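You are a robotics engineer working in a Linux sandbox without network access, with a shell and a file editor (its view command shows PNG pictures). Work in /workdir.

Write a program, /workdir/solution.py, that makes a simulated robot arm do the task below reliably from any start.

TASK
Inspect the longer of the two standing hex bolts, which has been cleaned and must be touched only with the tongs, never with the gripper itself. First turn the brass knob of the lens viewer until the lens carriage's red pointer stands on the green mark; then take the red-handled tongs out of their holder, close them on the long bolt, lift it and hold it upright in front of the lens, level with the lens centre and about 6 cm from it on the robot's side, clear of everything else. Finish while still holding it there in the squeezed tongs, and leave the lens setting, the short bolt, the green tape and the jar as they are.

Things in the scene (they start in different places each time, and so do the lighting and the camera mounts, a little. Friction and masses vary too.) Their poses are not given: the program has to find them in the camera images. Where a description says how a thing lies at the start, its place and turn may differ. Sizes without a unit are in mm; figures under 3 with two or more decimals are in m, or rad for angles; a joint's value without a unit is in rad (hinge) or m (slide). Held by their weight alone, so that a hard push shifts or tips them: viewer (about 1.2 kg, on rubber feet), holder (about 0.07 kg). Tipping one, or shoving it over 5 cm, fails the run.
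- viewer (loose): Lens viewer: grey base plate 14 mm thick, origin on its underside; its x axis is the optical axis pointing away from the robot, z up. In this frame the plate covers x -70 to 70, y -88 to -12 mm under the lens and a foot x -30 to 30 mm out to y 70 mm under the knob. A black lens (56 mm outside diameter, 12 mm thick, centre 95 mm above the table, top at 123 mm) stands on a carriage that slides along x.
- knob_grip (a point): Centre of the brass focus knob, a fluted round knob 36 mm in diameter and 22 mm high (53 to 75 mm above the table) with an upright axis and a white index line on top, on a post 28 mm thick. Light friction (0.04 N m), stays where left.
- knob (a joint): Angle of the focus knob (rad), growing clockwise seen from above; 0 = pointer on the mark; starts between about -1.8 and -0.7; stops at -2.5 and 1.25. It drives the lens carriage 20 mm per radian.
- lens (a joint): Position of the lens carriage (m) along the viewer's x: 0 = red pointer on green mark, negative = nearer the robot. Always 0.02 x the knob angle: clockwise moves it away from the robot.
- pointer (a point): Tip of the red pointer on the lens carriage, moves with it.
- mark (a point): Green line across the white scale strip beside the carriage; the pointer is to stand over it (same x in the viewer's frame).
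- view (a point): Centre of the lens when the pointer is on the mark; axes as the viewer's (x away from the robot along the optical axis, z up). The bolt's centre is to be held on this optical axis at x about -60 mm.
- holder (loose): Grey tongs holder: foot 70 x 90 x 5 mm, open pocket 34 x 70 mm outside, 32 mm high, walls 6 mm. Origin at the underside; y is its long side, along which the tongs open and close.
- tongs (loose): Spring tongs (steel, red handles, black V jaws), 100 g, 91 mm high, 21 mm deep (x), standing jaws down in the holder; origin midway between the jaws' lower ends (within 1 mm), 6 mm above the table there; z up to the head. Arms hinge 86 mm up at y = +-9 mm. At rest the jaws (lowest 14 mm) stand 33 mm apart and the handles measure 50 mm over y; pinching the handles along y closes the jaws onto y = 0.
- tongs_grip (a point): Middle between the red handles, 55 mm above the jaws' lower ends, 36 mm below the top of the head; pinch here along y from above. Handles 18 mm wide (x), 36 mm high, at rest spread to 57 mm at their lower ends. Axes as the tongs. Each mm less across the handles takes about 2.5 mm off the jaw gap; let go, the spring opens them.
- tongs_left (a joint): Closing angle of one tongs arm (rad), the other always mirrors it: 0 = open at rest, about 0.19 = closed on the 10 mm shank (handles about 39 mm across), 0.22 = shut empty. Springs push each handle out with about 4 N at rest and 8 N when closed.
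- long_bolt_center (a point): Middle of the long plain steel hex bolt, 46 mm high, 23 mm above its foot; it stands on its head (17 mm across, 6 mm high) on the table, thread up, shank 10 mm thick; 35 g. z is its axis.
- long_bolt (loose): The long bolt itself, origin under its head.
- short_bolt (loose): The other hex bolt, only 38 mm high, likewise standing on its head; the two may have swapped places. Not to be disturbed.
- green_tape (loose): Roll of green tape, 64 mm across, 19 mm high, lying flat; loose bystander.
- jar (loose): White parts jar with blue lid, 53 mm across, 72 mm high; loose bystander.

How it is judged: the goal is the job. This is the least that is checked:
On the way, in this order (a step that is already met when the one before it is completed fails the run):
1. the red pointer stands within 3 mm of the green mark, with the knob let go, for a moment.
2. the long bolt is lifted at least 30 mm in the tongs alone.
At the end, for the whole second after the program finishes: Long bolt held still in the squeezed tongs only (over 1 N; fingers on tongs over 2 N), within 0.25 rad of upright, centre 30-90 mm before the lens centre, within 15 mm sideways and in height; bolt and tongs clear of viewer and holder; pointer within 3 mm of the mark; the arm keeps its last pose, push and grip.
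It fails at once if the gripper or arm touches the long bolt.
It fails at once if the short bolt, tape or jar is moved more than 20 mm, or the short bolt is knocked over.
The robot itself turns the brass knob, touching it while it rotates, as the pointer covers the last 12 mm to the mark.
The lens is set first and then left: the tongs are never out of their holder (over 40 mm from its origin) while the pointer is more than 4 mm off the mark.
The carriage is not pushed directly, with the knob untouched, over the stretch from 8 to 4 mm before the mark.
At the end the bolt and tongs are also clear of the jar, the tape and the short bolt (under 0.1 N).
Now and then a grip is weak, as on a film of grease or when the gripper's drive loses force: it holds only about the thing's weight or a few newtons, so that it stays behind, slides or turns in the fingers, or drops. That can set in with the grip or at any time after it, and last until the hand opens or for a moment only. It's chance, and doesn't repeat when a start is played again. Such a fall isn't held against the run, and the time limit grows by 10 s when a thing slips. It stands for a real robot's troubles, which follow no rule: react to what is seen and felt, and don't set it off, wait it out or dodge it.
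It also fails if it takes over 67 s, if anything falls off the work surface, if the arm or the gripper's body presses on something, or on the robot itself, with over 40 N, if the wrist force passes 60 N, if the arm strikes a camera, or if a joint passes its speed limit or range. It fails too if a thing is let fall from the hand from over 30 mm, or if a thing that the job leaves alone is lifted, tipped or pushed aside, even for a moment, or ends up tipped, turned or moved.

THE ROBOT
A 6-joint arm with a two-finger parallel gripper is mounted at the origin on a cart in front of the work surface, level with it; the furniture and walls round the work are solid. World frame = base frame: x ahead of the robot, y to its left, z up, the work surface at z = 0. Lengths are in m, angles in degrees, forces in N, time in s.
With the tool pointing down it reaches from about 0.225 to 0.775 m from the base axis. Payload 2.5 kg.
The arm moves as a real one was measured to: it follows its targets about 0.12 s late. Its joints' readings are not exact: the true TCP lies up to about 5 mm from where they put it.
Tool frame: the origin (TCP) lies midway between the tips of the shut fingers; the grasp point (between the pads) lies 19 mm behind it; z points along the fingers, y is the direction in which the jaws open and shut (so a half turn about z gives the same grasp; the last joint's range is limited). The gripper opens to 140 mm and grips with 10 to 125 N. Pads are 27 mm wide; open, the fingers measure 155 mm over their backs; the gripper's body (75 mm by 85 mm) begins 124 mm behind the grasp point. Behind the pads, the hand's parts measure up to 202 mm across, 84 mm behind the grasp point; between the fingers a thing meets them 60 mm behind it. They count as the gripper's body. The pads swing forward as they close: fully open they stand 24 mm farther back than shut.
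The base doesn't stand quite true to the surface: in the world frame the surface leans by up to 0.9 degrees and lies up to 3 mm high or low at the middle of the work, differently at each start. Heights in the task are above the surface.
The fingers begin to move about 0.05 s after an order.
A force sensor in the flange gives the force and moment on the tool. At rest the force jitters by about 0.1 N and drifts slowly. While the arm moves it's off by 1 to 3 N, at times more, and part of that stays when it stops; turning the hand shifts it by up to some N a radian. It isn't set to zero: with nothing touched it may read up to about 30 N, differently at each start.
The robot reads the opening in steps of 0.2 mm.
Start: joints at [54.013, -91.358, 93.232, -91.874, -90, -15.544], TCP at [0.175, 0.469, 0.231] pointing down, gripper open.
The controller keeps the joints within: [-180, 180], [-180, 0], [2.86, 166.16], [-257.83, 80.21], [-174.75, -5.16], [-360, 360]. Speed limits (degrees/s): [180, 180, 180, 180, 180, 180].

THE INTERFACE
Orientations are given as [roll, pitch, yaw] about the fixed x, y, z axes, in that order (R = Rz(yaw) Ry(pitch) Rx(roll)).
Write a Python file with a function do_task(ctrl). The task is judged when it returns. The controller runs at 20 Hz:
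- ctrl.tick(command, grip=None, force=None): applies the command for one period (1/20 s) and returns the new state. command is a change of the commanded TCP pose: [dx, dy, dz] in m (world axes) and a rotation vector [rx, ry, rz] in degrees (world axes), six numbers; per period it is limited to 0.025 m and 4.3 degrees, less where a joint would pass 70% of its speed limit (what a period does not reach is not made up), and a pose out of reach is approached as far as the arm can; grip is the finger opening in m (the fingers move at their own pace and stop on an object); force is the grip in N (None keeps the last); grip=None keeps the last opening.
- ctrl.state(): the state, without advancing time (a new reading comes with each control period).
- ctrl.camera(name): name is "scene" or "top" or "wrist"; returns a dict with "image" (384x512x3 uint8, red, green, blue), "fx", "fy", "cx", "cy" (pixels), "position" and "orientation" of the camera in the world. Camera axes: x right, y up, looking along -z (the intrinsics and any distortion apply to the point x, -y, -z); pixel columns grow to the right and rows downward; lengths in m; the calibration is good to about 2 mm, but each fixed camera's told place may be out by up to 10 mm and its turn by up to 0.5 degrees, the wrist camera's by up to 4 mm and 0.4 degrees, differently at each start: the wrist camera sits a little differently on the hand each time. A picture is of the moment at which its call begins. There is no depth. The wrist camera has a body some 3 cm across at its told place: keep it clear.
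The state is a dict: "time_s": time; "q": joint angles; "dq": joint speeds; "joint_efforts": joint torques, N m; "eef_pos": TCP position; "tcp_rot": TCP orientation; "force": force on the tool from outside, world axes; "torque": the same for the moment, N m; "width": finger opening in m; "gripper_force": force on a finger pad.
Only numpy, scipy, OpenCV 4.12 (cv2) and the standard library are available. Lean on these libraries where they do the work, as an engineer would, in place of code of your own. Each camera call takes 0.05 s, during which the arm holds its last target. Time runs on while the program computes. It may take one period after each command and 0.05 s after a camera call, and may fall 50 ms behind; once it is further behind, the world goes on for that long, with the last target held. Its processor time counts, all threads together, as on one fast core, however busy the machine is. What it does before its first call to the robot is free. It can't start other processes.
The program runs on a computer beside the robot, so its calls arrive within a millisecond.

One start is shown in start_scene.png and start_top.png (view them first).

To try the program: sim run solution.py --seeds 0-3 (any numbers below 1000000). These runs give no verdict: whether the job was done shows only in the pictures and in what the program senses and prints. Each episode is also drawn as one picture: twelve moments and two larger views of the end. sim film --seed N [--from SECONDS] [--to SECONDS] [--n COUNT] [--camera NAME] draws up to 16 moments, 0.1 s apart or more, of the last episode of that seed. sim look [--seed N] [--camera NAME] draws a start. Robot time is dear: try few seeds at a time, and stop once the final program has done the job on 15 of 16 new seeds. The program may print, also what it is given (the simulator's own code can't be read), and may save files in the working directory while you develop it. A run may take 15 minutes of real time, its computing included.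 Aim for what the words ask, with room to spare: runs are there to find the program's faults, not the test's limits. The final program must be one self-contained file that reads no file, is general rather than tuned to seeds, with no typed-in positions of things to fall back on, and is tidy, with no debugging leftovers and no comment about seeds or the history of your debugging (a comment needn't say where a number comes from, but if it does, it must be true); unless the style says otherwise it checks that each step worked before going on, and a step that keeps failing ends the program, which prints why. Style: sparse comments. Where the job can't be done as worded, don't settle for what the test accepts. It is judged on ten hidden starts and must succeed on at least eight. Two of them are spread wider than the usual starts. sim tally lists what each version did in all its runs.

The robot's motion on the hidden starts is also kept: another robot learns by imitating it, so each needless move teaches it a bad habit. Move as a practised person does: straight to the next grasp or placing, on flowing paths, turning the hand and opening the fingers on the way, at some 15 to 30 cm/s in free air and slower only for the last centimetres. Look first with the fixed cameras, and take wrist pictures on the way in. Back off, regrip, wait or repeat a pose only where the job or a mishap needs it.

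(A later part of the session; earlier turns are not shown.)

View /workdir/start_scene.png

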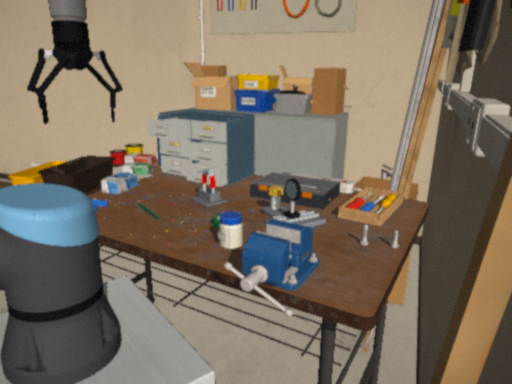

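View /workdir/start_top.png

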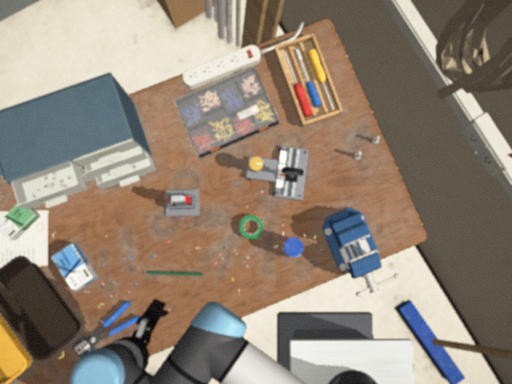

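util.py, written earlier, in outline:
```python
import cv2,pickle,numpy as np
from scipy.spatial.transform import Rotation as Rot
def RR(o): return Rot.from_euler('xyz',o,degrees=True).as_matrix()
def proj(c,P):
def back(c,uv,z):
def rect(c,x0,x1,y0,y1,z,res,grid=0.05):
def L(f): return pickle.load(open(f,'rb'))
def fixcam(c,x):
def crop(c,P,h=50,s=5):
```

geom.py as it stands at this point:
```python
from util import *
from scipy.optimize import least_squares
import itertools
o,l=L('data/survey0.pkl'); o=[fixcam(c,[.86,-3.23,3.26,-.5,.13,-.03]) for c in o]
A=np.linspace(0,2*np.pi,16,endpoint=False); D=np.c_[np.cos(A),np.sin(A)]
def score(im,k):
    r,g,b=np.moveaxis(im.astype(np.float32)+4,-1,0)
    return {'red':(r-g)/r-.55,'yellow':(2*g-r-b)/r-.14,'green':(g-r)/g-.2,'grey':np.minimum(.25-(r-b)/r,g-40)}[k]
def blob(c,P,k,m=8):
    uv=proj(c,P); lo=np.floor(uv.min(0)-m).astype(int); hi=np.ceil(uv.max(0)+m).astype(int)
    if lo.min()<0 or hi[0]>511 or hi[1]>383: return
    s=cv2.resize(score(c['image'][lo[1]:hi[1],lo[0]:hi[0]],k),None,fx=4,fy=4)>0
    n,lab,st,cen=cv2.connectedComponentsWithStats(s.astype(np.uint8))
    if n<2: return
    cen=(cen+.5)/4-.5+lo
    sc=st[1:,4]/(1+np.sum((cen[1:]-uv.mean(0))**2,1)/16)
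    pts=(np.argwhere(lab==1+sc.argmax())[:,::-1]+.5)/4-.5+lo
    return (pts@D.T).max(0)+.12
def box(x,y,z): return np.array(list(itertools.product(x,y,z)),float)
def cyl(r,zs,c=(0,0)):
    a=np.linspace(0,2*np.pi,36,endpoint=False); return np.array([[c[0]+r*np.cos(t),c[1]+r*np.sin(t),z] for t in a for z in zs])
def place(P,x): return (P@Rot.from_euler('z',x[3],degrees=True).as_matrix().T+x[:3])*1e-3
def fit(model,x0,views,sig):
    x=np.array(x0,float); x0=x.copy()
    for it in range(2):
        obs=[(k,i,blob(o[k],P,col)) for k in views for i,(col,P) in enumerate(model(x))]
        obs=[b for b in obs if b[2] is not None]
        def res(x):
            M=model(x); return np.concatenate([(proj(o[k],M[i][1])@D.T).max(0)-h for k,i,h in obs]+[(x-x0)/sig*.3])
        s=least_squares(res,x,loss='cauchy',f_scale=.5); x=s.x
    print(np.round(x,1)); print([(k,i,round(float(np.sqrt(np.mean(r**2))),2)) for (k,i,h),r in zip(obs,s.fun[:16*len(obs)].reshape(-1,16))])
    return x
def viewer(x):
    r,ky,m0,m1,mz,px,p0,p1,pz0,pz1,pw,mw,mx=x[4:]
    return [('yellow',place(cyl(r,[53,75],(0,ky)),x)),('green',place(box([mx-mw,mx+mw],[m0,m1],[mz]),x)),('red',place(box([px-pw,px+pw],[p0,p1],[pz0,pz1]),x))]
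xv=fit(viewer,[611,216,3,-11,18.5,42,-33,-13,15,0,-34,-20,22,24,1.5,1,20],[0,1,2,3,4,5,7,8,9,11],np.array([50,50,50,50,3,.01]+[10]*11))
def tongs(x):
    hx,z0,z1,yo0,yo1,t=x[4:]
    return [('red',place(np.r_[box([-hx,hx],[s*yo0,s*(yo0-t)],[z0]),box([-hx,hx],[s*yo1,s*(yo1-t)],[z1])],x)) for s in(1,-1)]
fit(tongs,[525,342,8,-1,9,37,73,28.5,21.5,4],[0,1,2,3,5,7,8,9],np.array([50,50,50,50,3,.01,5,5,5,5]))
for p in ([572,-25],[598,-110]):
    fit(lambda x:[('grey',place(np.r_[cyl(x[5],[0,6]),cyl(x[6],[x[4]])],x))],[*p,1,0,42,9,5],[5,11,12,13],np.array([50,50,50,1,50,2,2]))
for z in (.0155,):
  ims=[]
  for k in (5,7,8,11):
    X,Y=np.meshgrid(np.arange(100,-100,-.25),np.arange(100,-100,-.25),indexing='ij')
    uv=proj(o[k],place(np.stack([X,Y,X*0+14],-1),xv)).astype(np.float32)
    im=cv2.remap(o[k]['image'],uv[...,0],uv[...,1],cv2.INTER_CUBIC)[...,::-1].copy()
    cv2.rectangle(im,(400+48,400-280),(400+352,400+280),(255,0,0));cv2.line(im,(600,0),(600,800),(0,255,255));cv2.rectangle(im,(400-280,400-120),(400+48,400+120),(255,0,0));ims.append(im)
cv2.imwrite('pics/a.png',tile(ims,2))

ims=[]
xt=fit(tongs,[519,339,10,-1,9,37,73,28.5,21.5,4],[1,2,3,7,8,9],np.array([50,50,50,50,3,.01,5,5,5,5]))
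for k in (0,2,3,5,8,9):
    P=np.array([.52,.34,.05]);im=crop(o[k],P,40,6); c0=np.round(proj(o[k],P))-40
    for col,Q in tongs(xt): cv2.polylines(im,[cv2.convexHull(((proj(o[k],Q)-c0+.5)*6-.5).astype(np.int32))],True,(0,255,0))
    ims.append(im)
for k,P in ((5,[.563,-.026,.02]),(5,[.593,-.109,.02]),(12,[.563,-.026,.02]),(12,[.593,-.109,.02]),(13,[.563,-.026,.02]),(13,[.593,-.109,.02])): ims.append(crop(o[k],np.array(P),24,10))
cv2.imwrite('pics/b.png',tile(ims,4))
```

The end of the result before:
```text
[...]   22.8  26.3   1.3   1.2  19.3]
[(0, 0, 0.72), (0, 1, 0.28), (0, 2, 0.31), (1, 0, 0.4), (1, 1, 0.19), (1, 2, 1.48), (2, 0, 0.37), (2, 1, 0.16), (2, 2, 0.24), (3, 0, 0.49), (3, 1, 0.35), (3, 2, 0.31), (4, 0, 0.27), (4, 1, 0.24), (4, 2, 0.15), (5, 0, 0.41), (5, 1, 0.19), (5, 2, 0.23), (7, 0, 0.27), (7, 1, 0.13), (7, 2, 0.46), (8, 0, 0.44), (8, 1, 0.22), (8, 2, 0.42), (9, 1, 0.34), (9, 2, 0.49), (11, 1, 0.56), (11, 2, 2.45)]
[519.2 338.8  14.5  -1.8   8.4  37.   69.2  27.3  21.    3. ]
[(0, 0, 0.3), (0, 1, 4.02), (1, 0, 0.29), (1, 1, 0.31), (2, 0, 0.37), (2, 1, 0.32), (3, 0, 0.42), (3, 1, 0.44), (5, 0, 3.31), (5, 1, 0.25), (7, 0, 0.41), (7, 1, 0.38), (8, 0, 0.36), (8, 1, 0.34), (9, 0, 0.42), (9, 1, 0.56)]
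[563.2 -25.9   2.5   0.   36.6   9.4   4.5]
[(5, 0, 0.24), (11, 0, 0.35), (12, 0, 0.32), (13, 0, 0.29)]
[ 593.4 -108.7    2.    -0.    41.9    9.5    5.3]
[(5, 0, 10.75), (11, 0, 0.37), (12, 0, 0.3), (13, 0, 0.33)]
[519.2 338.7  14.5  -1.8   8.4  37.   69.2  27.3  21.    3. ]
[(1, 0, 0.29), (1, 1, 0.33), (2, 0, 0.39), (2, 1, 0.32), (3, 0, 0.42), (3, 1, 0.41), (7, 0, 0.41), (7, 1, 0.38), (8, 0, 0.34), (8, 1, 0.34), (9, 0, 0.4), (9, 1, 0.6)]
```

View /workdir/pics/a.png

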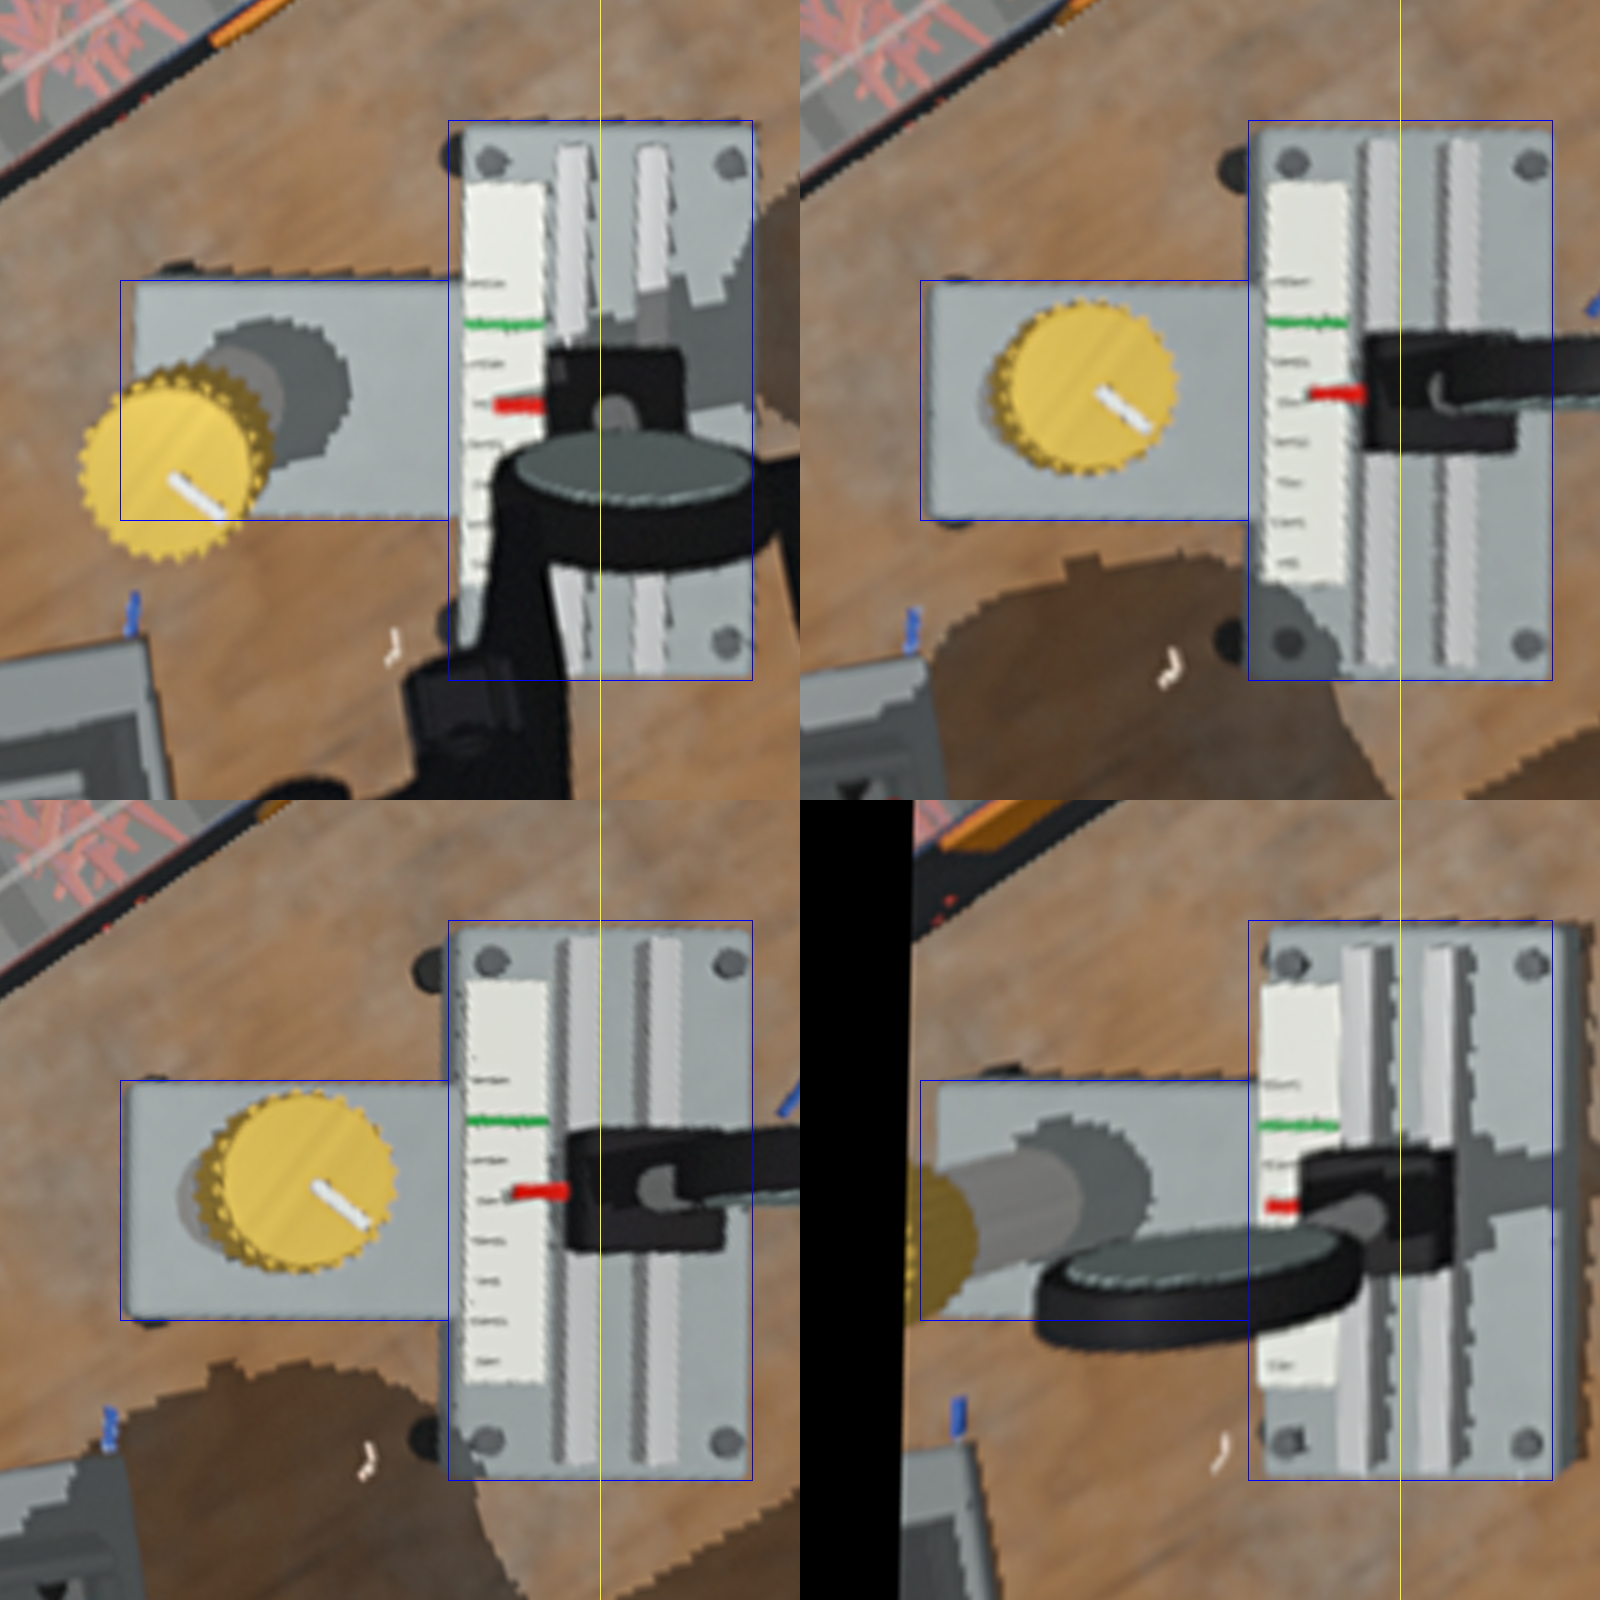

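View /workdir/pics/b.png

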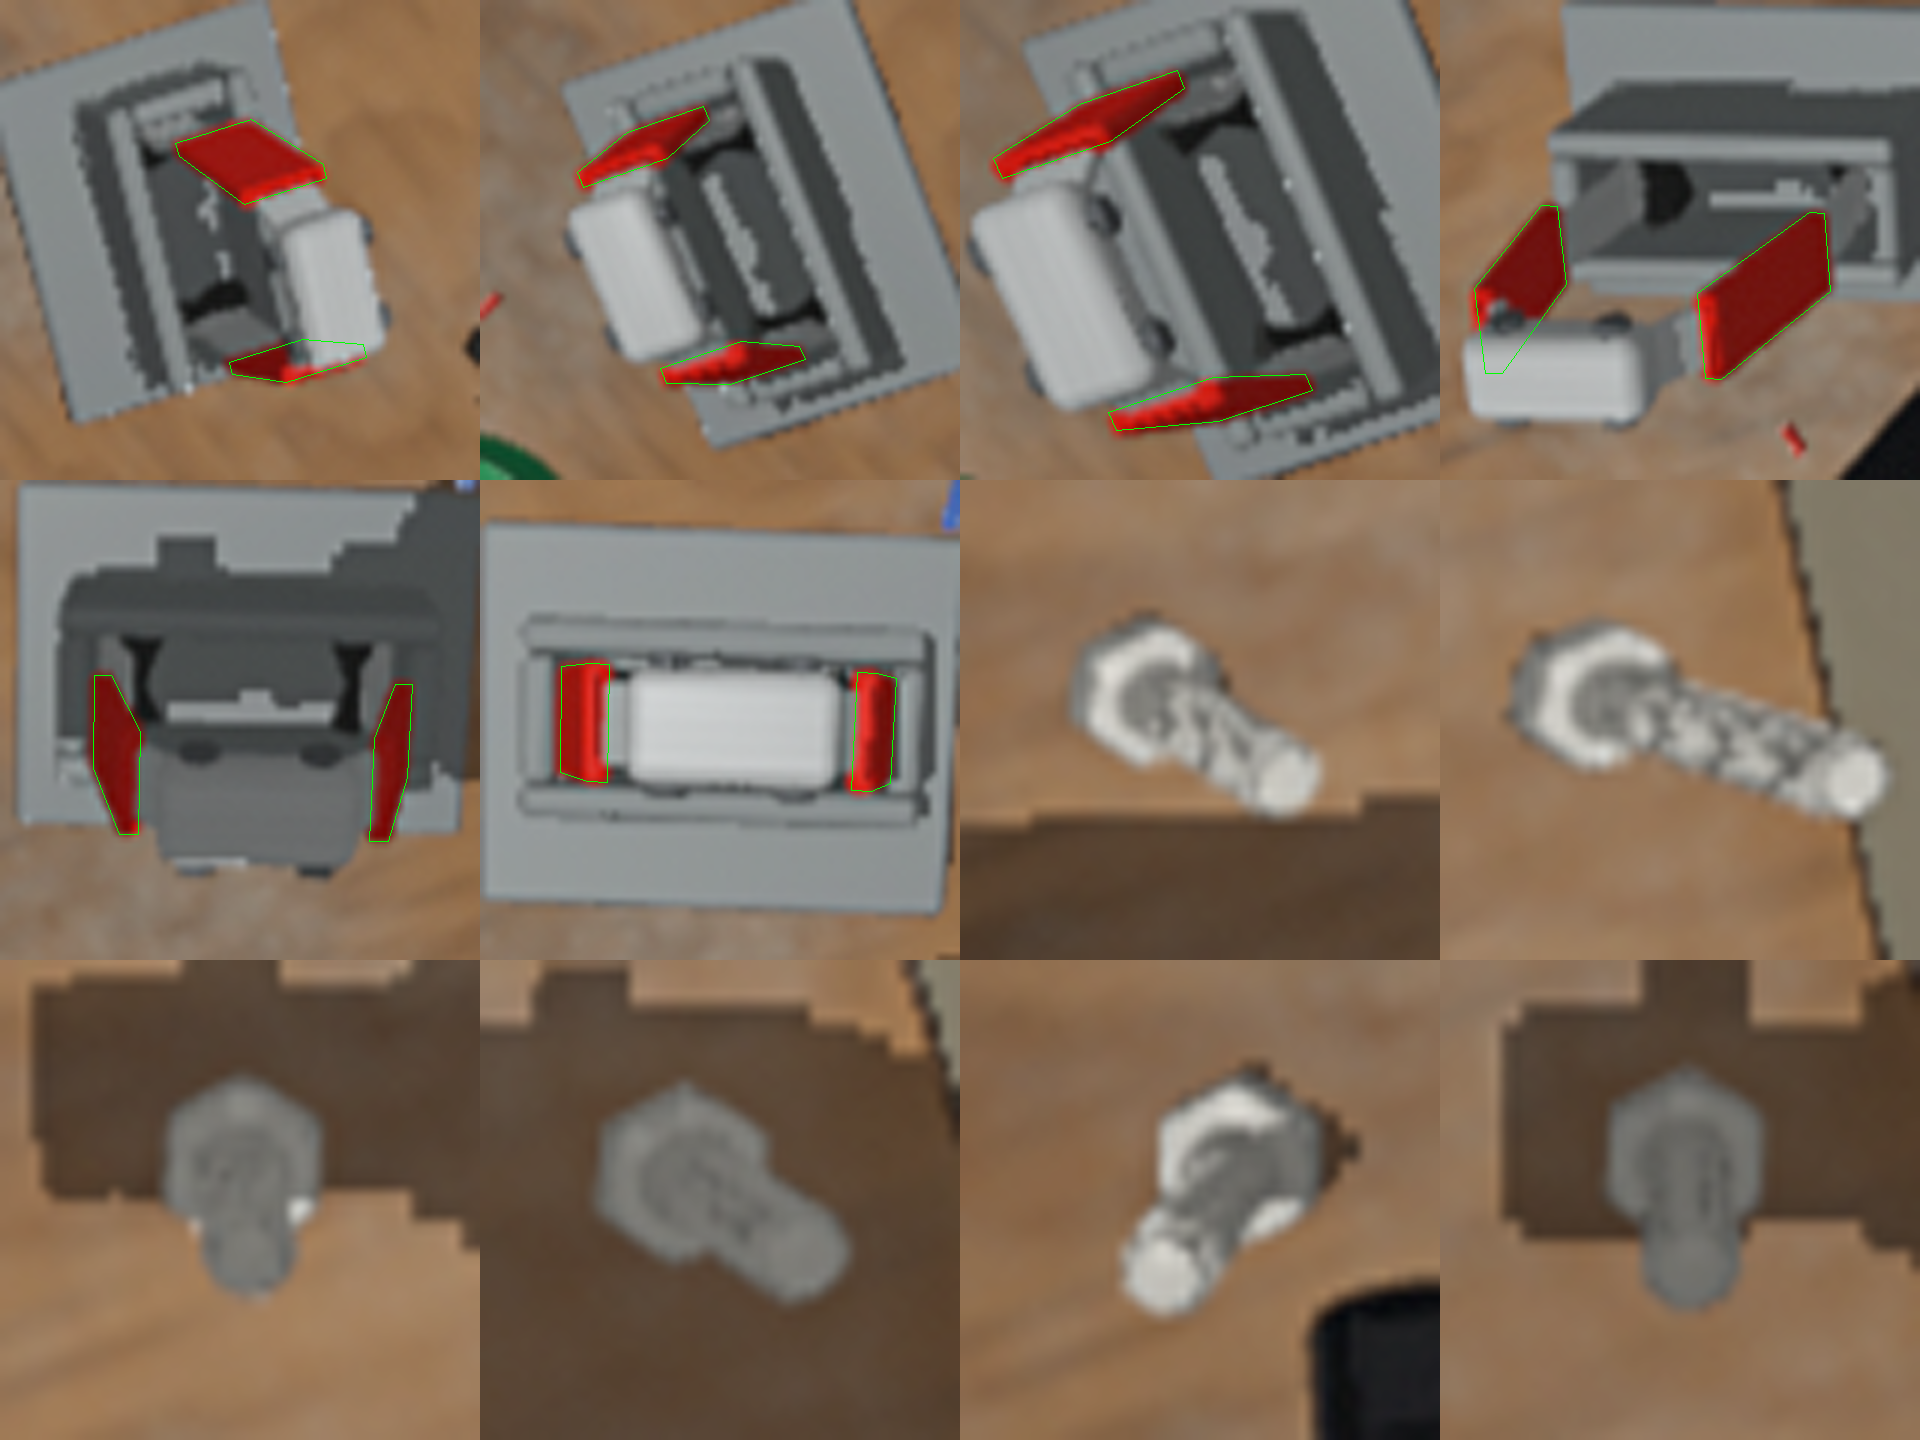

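```bash
cd /workdir; cat > trial.py <<'E'
import numpy as np, pickle
def do_task(ctrl):
    s=ctrl.state(); cur=np.r_[s['eef_pos'],s['tcp_rot'][2]]; out=[]; log=[]
    def snap():
        st=ctrl.state(); c=ctrl.camera('wrist'); c['state']=st; out.append(c)
    def rep(n):
        s=ctrl.state(); print(n,len(out),round(s['time_s'],2),np.round(s['eef_pos'],4),np.round(s['force'],1),np.round(s['torque'],2),s['width'],round(s['gripper_force'],1))
    def go(p,grip=None,pic=True,v=.2):
        nonlocal cur
        p=np.array(p,float); d=p-cur
        n=int(max(np.linalg.norm(d[:3])/v,abs(d[3])/45,0.5)*20)+1; last=0
        for i in range(1,n+1):
            f=.5-.5*np.cos(np.pi*i/n); e=d*(f-last); last=f
            st=ctrl.tick([*e[:3],0,0,e[3]],grip=grip); log.append((cur+d*f,st))
        cur=p
        for i in range(4): log.append((cur,ctrl.tick([0]*6)))
        if pic: snap()
        rep('go')
    def grip(w,f,n=10,pic=True):
        for i in range(n): log.append((cur,ctrl.tick([0]*6,grip=w,force=f)))
        if pic: snap()
        rep('grip')
    K=[.6115,.2569];T=[.5192,.3388];B=[.5934,-.1087]
    go([*K,.11,52],.06,False); go([*K,.052,52]); grip(.0,20); go([*K,.052,0]); grip(.06,20)
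    go([*K,.13,0],pic=False); go([*T,.13,-1.8],.075); go([*T,.044,-1.8],v=.1)
    for w in (.058,.056,.054,.052): grip(w,20,7,w==.052)
    go([*T,.10,-1.8],v=.1); go([*T,.18,-1.8]); go([.58,-.02,.18,0]); go([*B,.11,0]); go([*B,.0625,0],v=.05)
    grip(.045,20,8);grip(.0,25,12); go([*B,.18,0]); go([.556,.174,.18,-10.7],pic=False); go([.556,.174,.14,-10.7])
    pickle.dump((out,log),open('/workdir/data/trial0.pkl','wb'))
E
sim run trial.py --seeds 0; python3 -c "
from util import *
o,l=L('data/trial0.pkl')
cv2.imwrite('pics/a.png',tile([cv2.resize(c['image'][140:300,180:340,::-1],None,fx=3,fy=3,interpolation=cv2.INTER_CUBIC) for c in o],4))
"; ls pics
```

View /workdir/pics/a.png

```text
seed 0: ran (21.9 s)
  peaks (forces smoothed over 0.04 s; joint_speed as a share of its limit): {'wrist_N': 4.01, 'joint_speed': 0.37}
  printed:
    go 0 2.75 [0.6114 0.2569 0.11  ] [ 3.5  4.4 -8.2] [ 0.08 -0.19 -0.06] 0.059946 0.0
    go 1 3.55 [0.6114 0.2569 0.052 ] [ 3.3  4.6 -7.6] [ 0.1  -0.15 -0.06] 0.059946 0.0
    grip 2 4.1 [0.6118 0.2567 0.0523] [ 4.5  2.9 -6.3] [-0.31 -0.49 -0.01] 0.034726 22.4
    go 3 5.55 [0.6117 0.2569 0.0523] [ 6.9  0.3 -5.4] [ 0.01 -0.28 -0.02] 0.034726 22.4
    grip 4 6.1 [0.6115 0.2569 0.052 ] [ 6.3  1.  -7.8] [-0.04 -0.2  -0.05] 0.059946 0.0
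    go 4 6.85 [0.6116 0.2569 0.1298] [ 6.1  1.1 -8.1] [-0.04 -0.19 -0.06] 0.059946 0.0
    go 5 7.75 [0.5193 0.3388 0.13  ] [ 6.6  1.2 -8.5] [-0.03 -0.21 -0.07] 0.075078 0.0
    go 6 8.9 [0.5192 0.3388 0.044 ] [ 6.1  1.1 -8. ] [-0.03 -0.2  -0.04] 0.075078 0.0
    grip 6 9.25 [0.5192 0.3388 0.044 ] [ 6.1  1.  -7.6] [-0.04 -0.18 -0.06] 0.058006 0.0
    grip 6 9.6 [0.5192 0.3389 0.044 ] [ 6.5  1.3 -7.4] [ 0.09 -0.2  -0.07] 0.056066 2.1
    grip 6 9.95 [0.5192 0.3388 0.0441] [ 6.5  0.8 -6.9] [-0.05 -0.19 -0.06] 0.054126 3.8
    grip 7 10.35 [0.5193 0.3388 0.0441] [ 6.5  0.7 -7.2] [-0.08 -0.19 -0.05] 0.052186 4.1
    go 8 11.2 [0.5192 0.3388 0.0999] [ 6.   0.7 -9.5] [-0.04 -0.17 -0.06] 0.052186 3.4
    go 9 12.0 [0.5192 0.3388 0.1798] [ 6.8  0.9 -9.2] [-0.04 -0.19 -0.06] 0.052186 3.4
    go 10 14.1 [ 0.5799 -0.0199  0.1799] [ 5.6  1.7 -8.5] [-0.01 -0.18 -0.05] 0.052186 3.4
    go 11 14.95 [ 0.5933 -0.1086  0.1099] [ 6.3  1.  -9.1] [-0.03 -0.21 -0.05] 0.052186 3.4
    go 12 16.2 [ 0.5933 -0.1087  0.0624] [ 6.2  1.2 -8.8] [-0.02 -0.2  -0.04] 0.052186 3.4
    grip 13 16.65 [ 0.5933 -0.1087  0.0624] [ 6.   1.3 -8.5] [-0.02 -0.2  -0.05] 0.045202 4.4
    grip 14 17.3 [ 0.5933 -0.1087  0.0624] [ 5.9  1.1 -9. ] [-0.03 -0.18 -0.06] 0.038024 26.5
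    go 15 18.15 [ 0.5934 -0.1087  0.1797] [ 6.8  1.2 -9.2] [-0.03 -0.2  -0.05] 0.038024 26.5
    go 15 19.8 [0.5559 0.1739 0.1799] [ 6.3  0.5 -9. ] [-0.05 -0.18 -0.06] 0.038024 26.4
    go 16 20.6 [0.5559 0.174  0.1399] [ 7.2  0.1 -9.2] [-0.05 -0.2  -0.06] 0.038024 26.4
seed 0 drawn, picture: /workdir/pics/film_18_0.png
1 run
a.png
b.png
film_17_0.png
film_18_0.png
look_1.png
s0.png
s1.png
s2.png
s3.png
```

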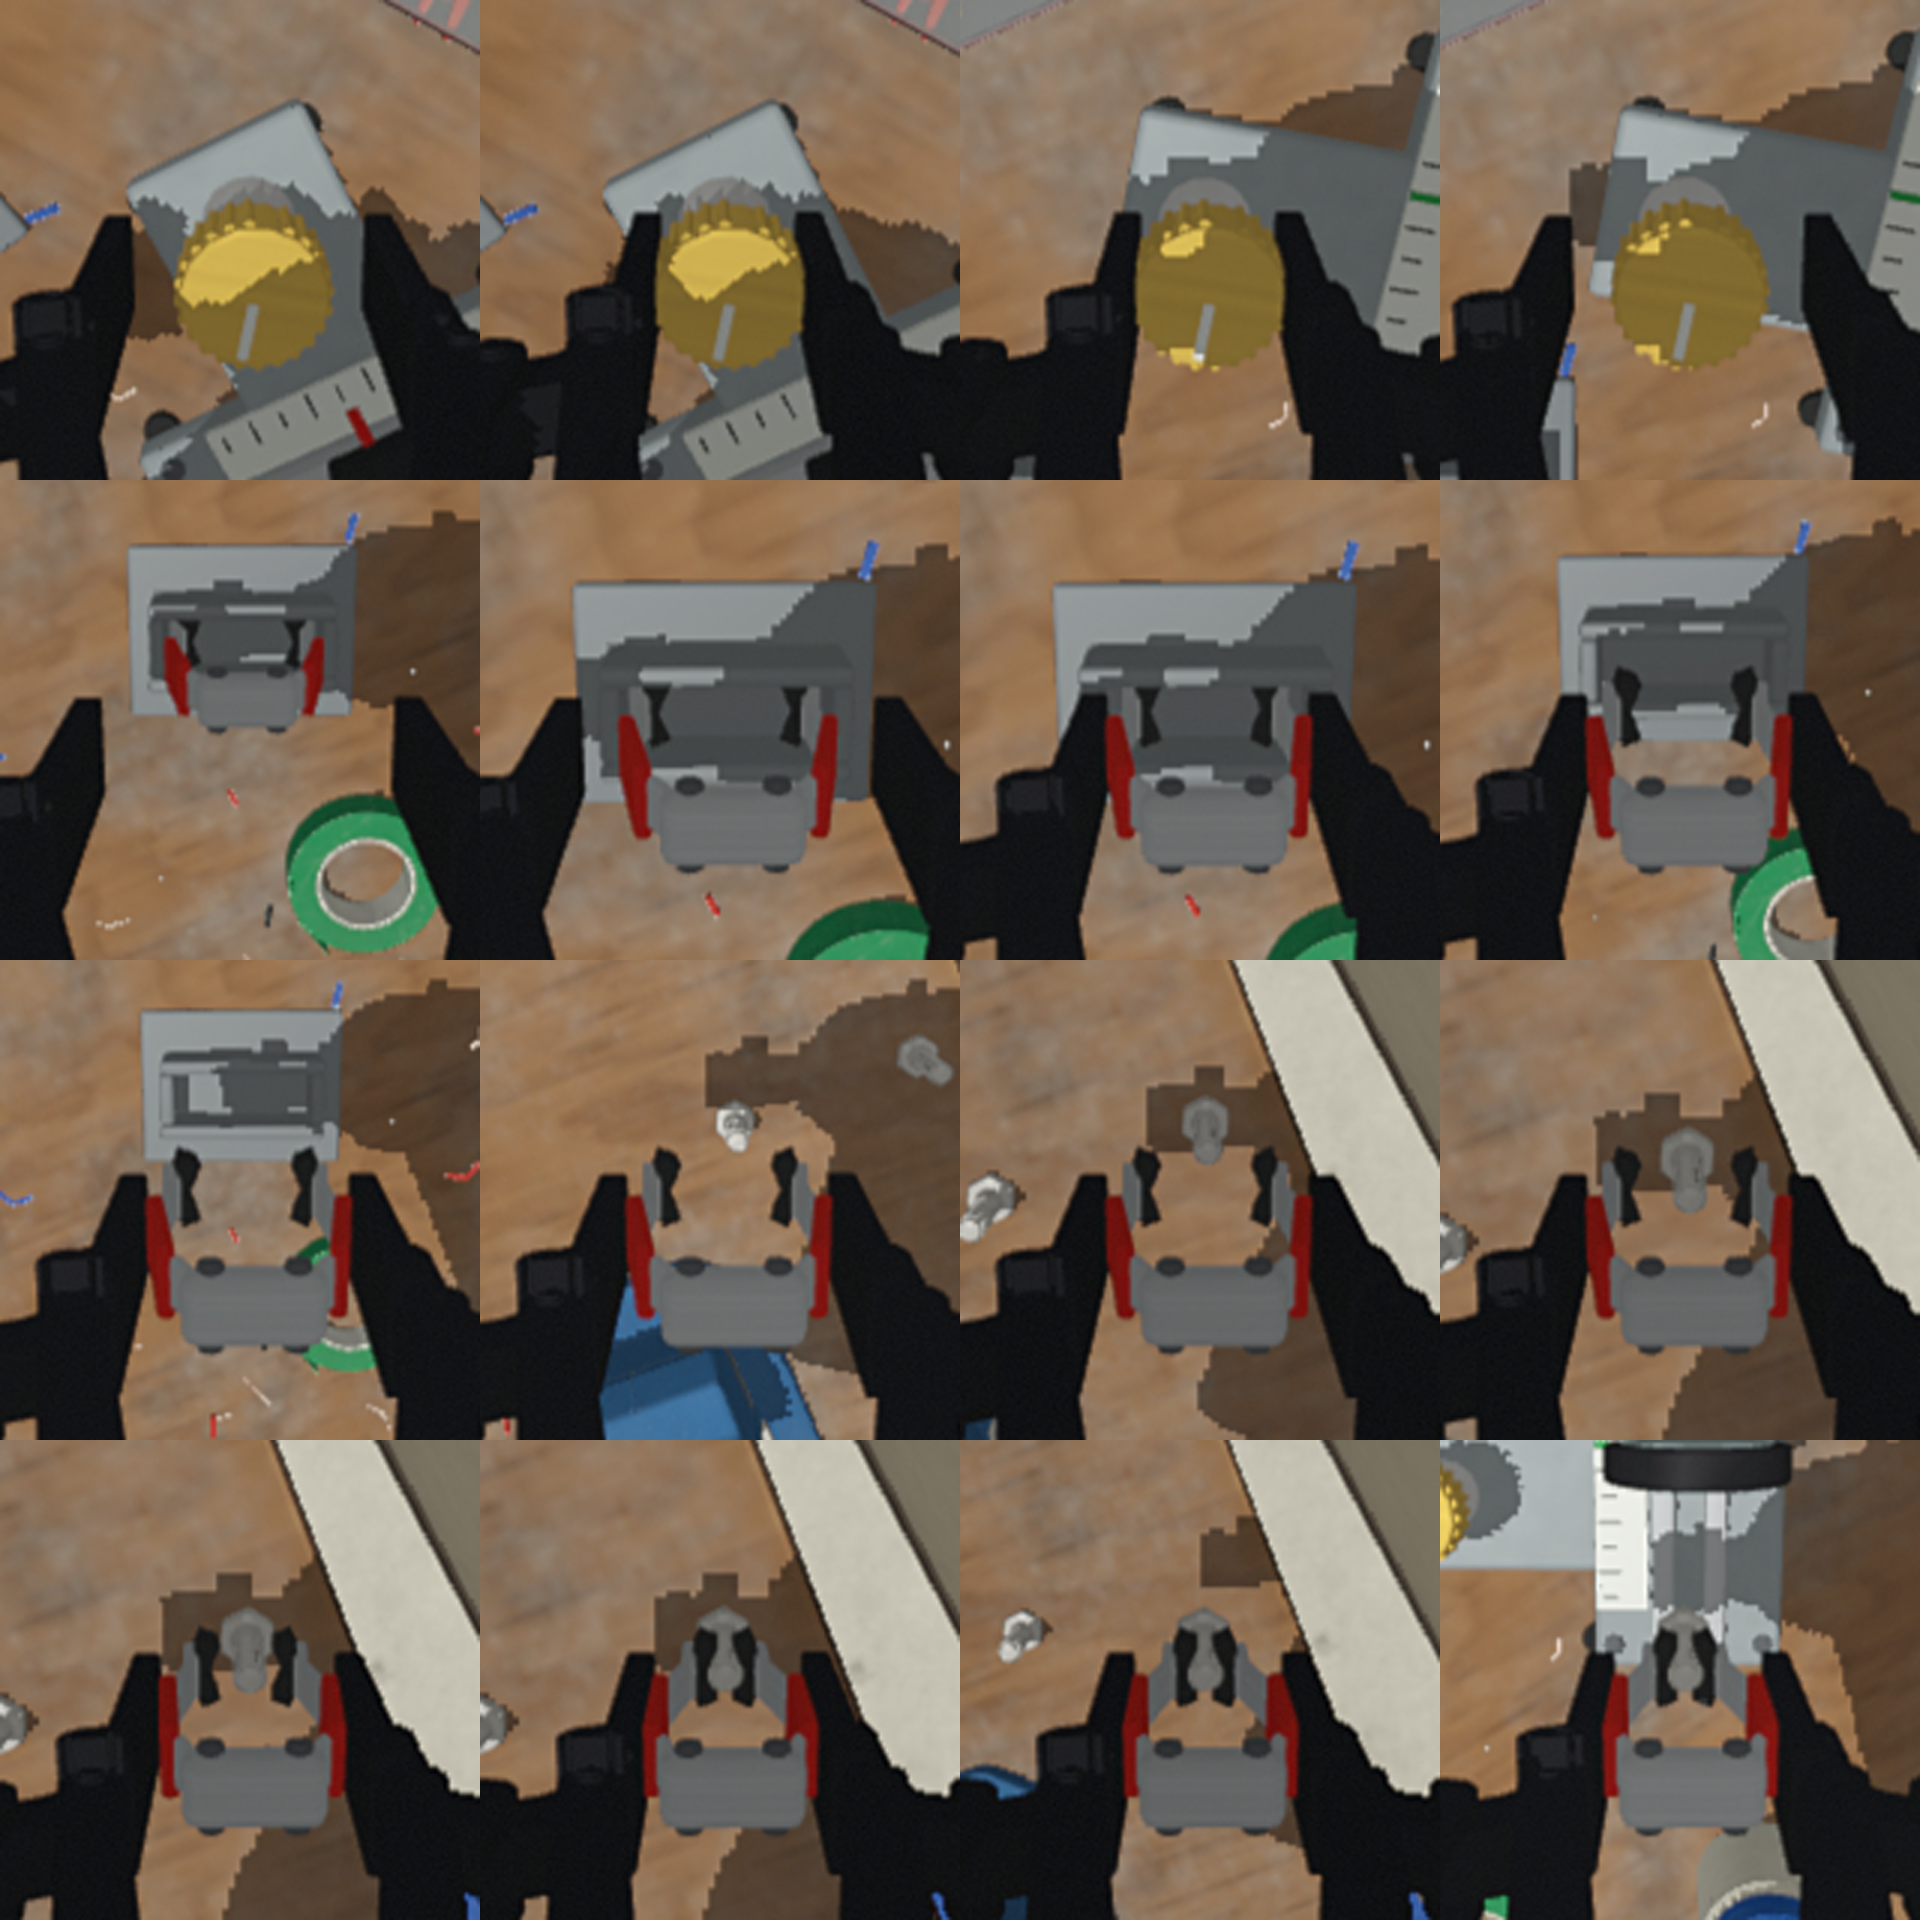

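View /workdir/pics/film_18_0.png

```bash
cd /workdir; cat > g2.py <<'E'
from util import *
import itertools
def box(x,y,z): return np.array(list(itertools.product(x,y,z)),float)
X=[.86,-3.23,3.26,-.5,.13,-.03]
o=L('data/trial0.pkl')[0]; sv=L('data/survey0.pkl')[0]; s0=L('data/start_0.pkl'); w=s0['wrist']; w['state']=s0['state']
ims=[]
for c in (w,sv[8],sv[5],o[9],o[12],o[14]):
    c=fixcam(c,X); s=c['state']; R=RR(s['tcp_rot']); wd=s['width']*1e3
    ret=100*(.9987-np.sqrt(1-(wd/200-.05)**2)); S=4
    im=cv2.resize(c['image'][170:300,135:390,::-1],None,fx=S,fy=S,interpolation=cv2.INTER_CUBIC)
    im=(255*(im/255)**.6).astype(np.uint8)
    for sg in(1,-1):
        P=box([-13.5,13.5],[sg*wd/2,sg*(wd/2+7.5)],[-ret,-ret-65])*1e-3@R.T+s['eef_pos']
        cv2.polylines(im,[cv2.convexHull(((proj(c,P)-[135,170]+.5)*S-.5).round().astype(np.int32))],True,(0,255,0))
    ims.append(im)
cv2.imwrite('pics/a.png',tile(ims,2))
E
python3 g2.py
```

View /workdir/pics/a.png

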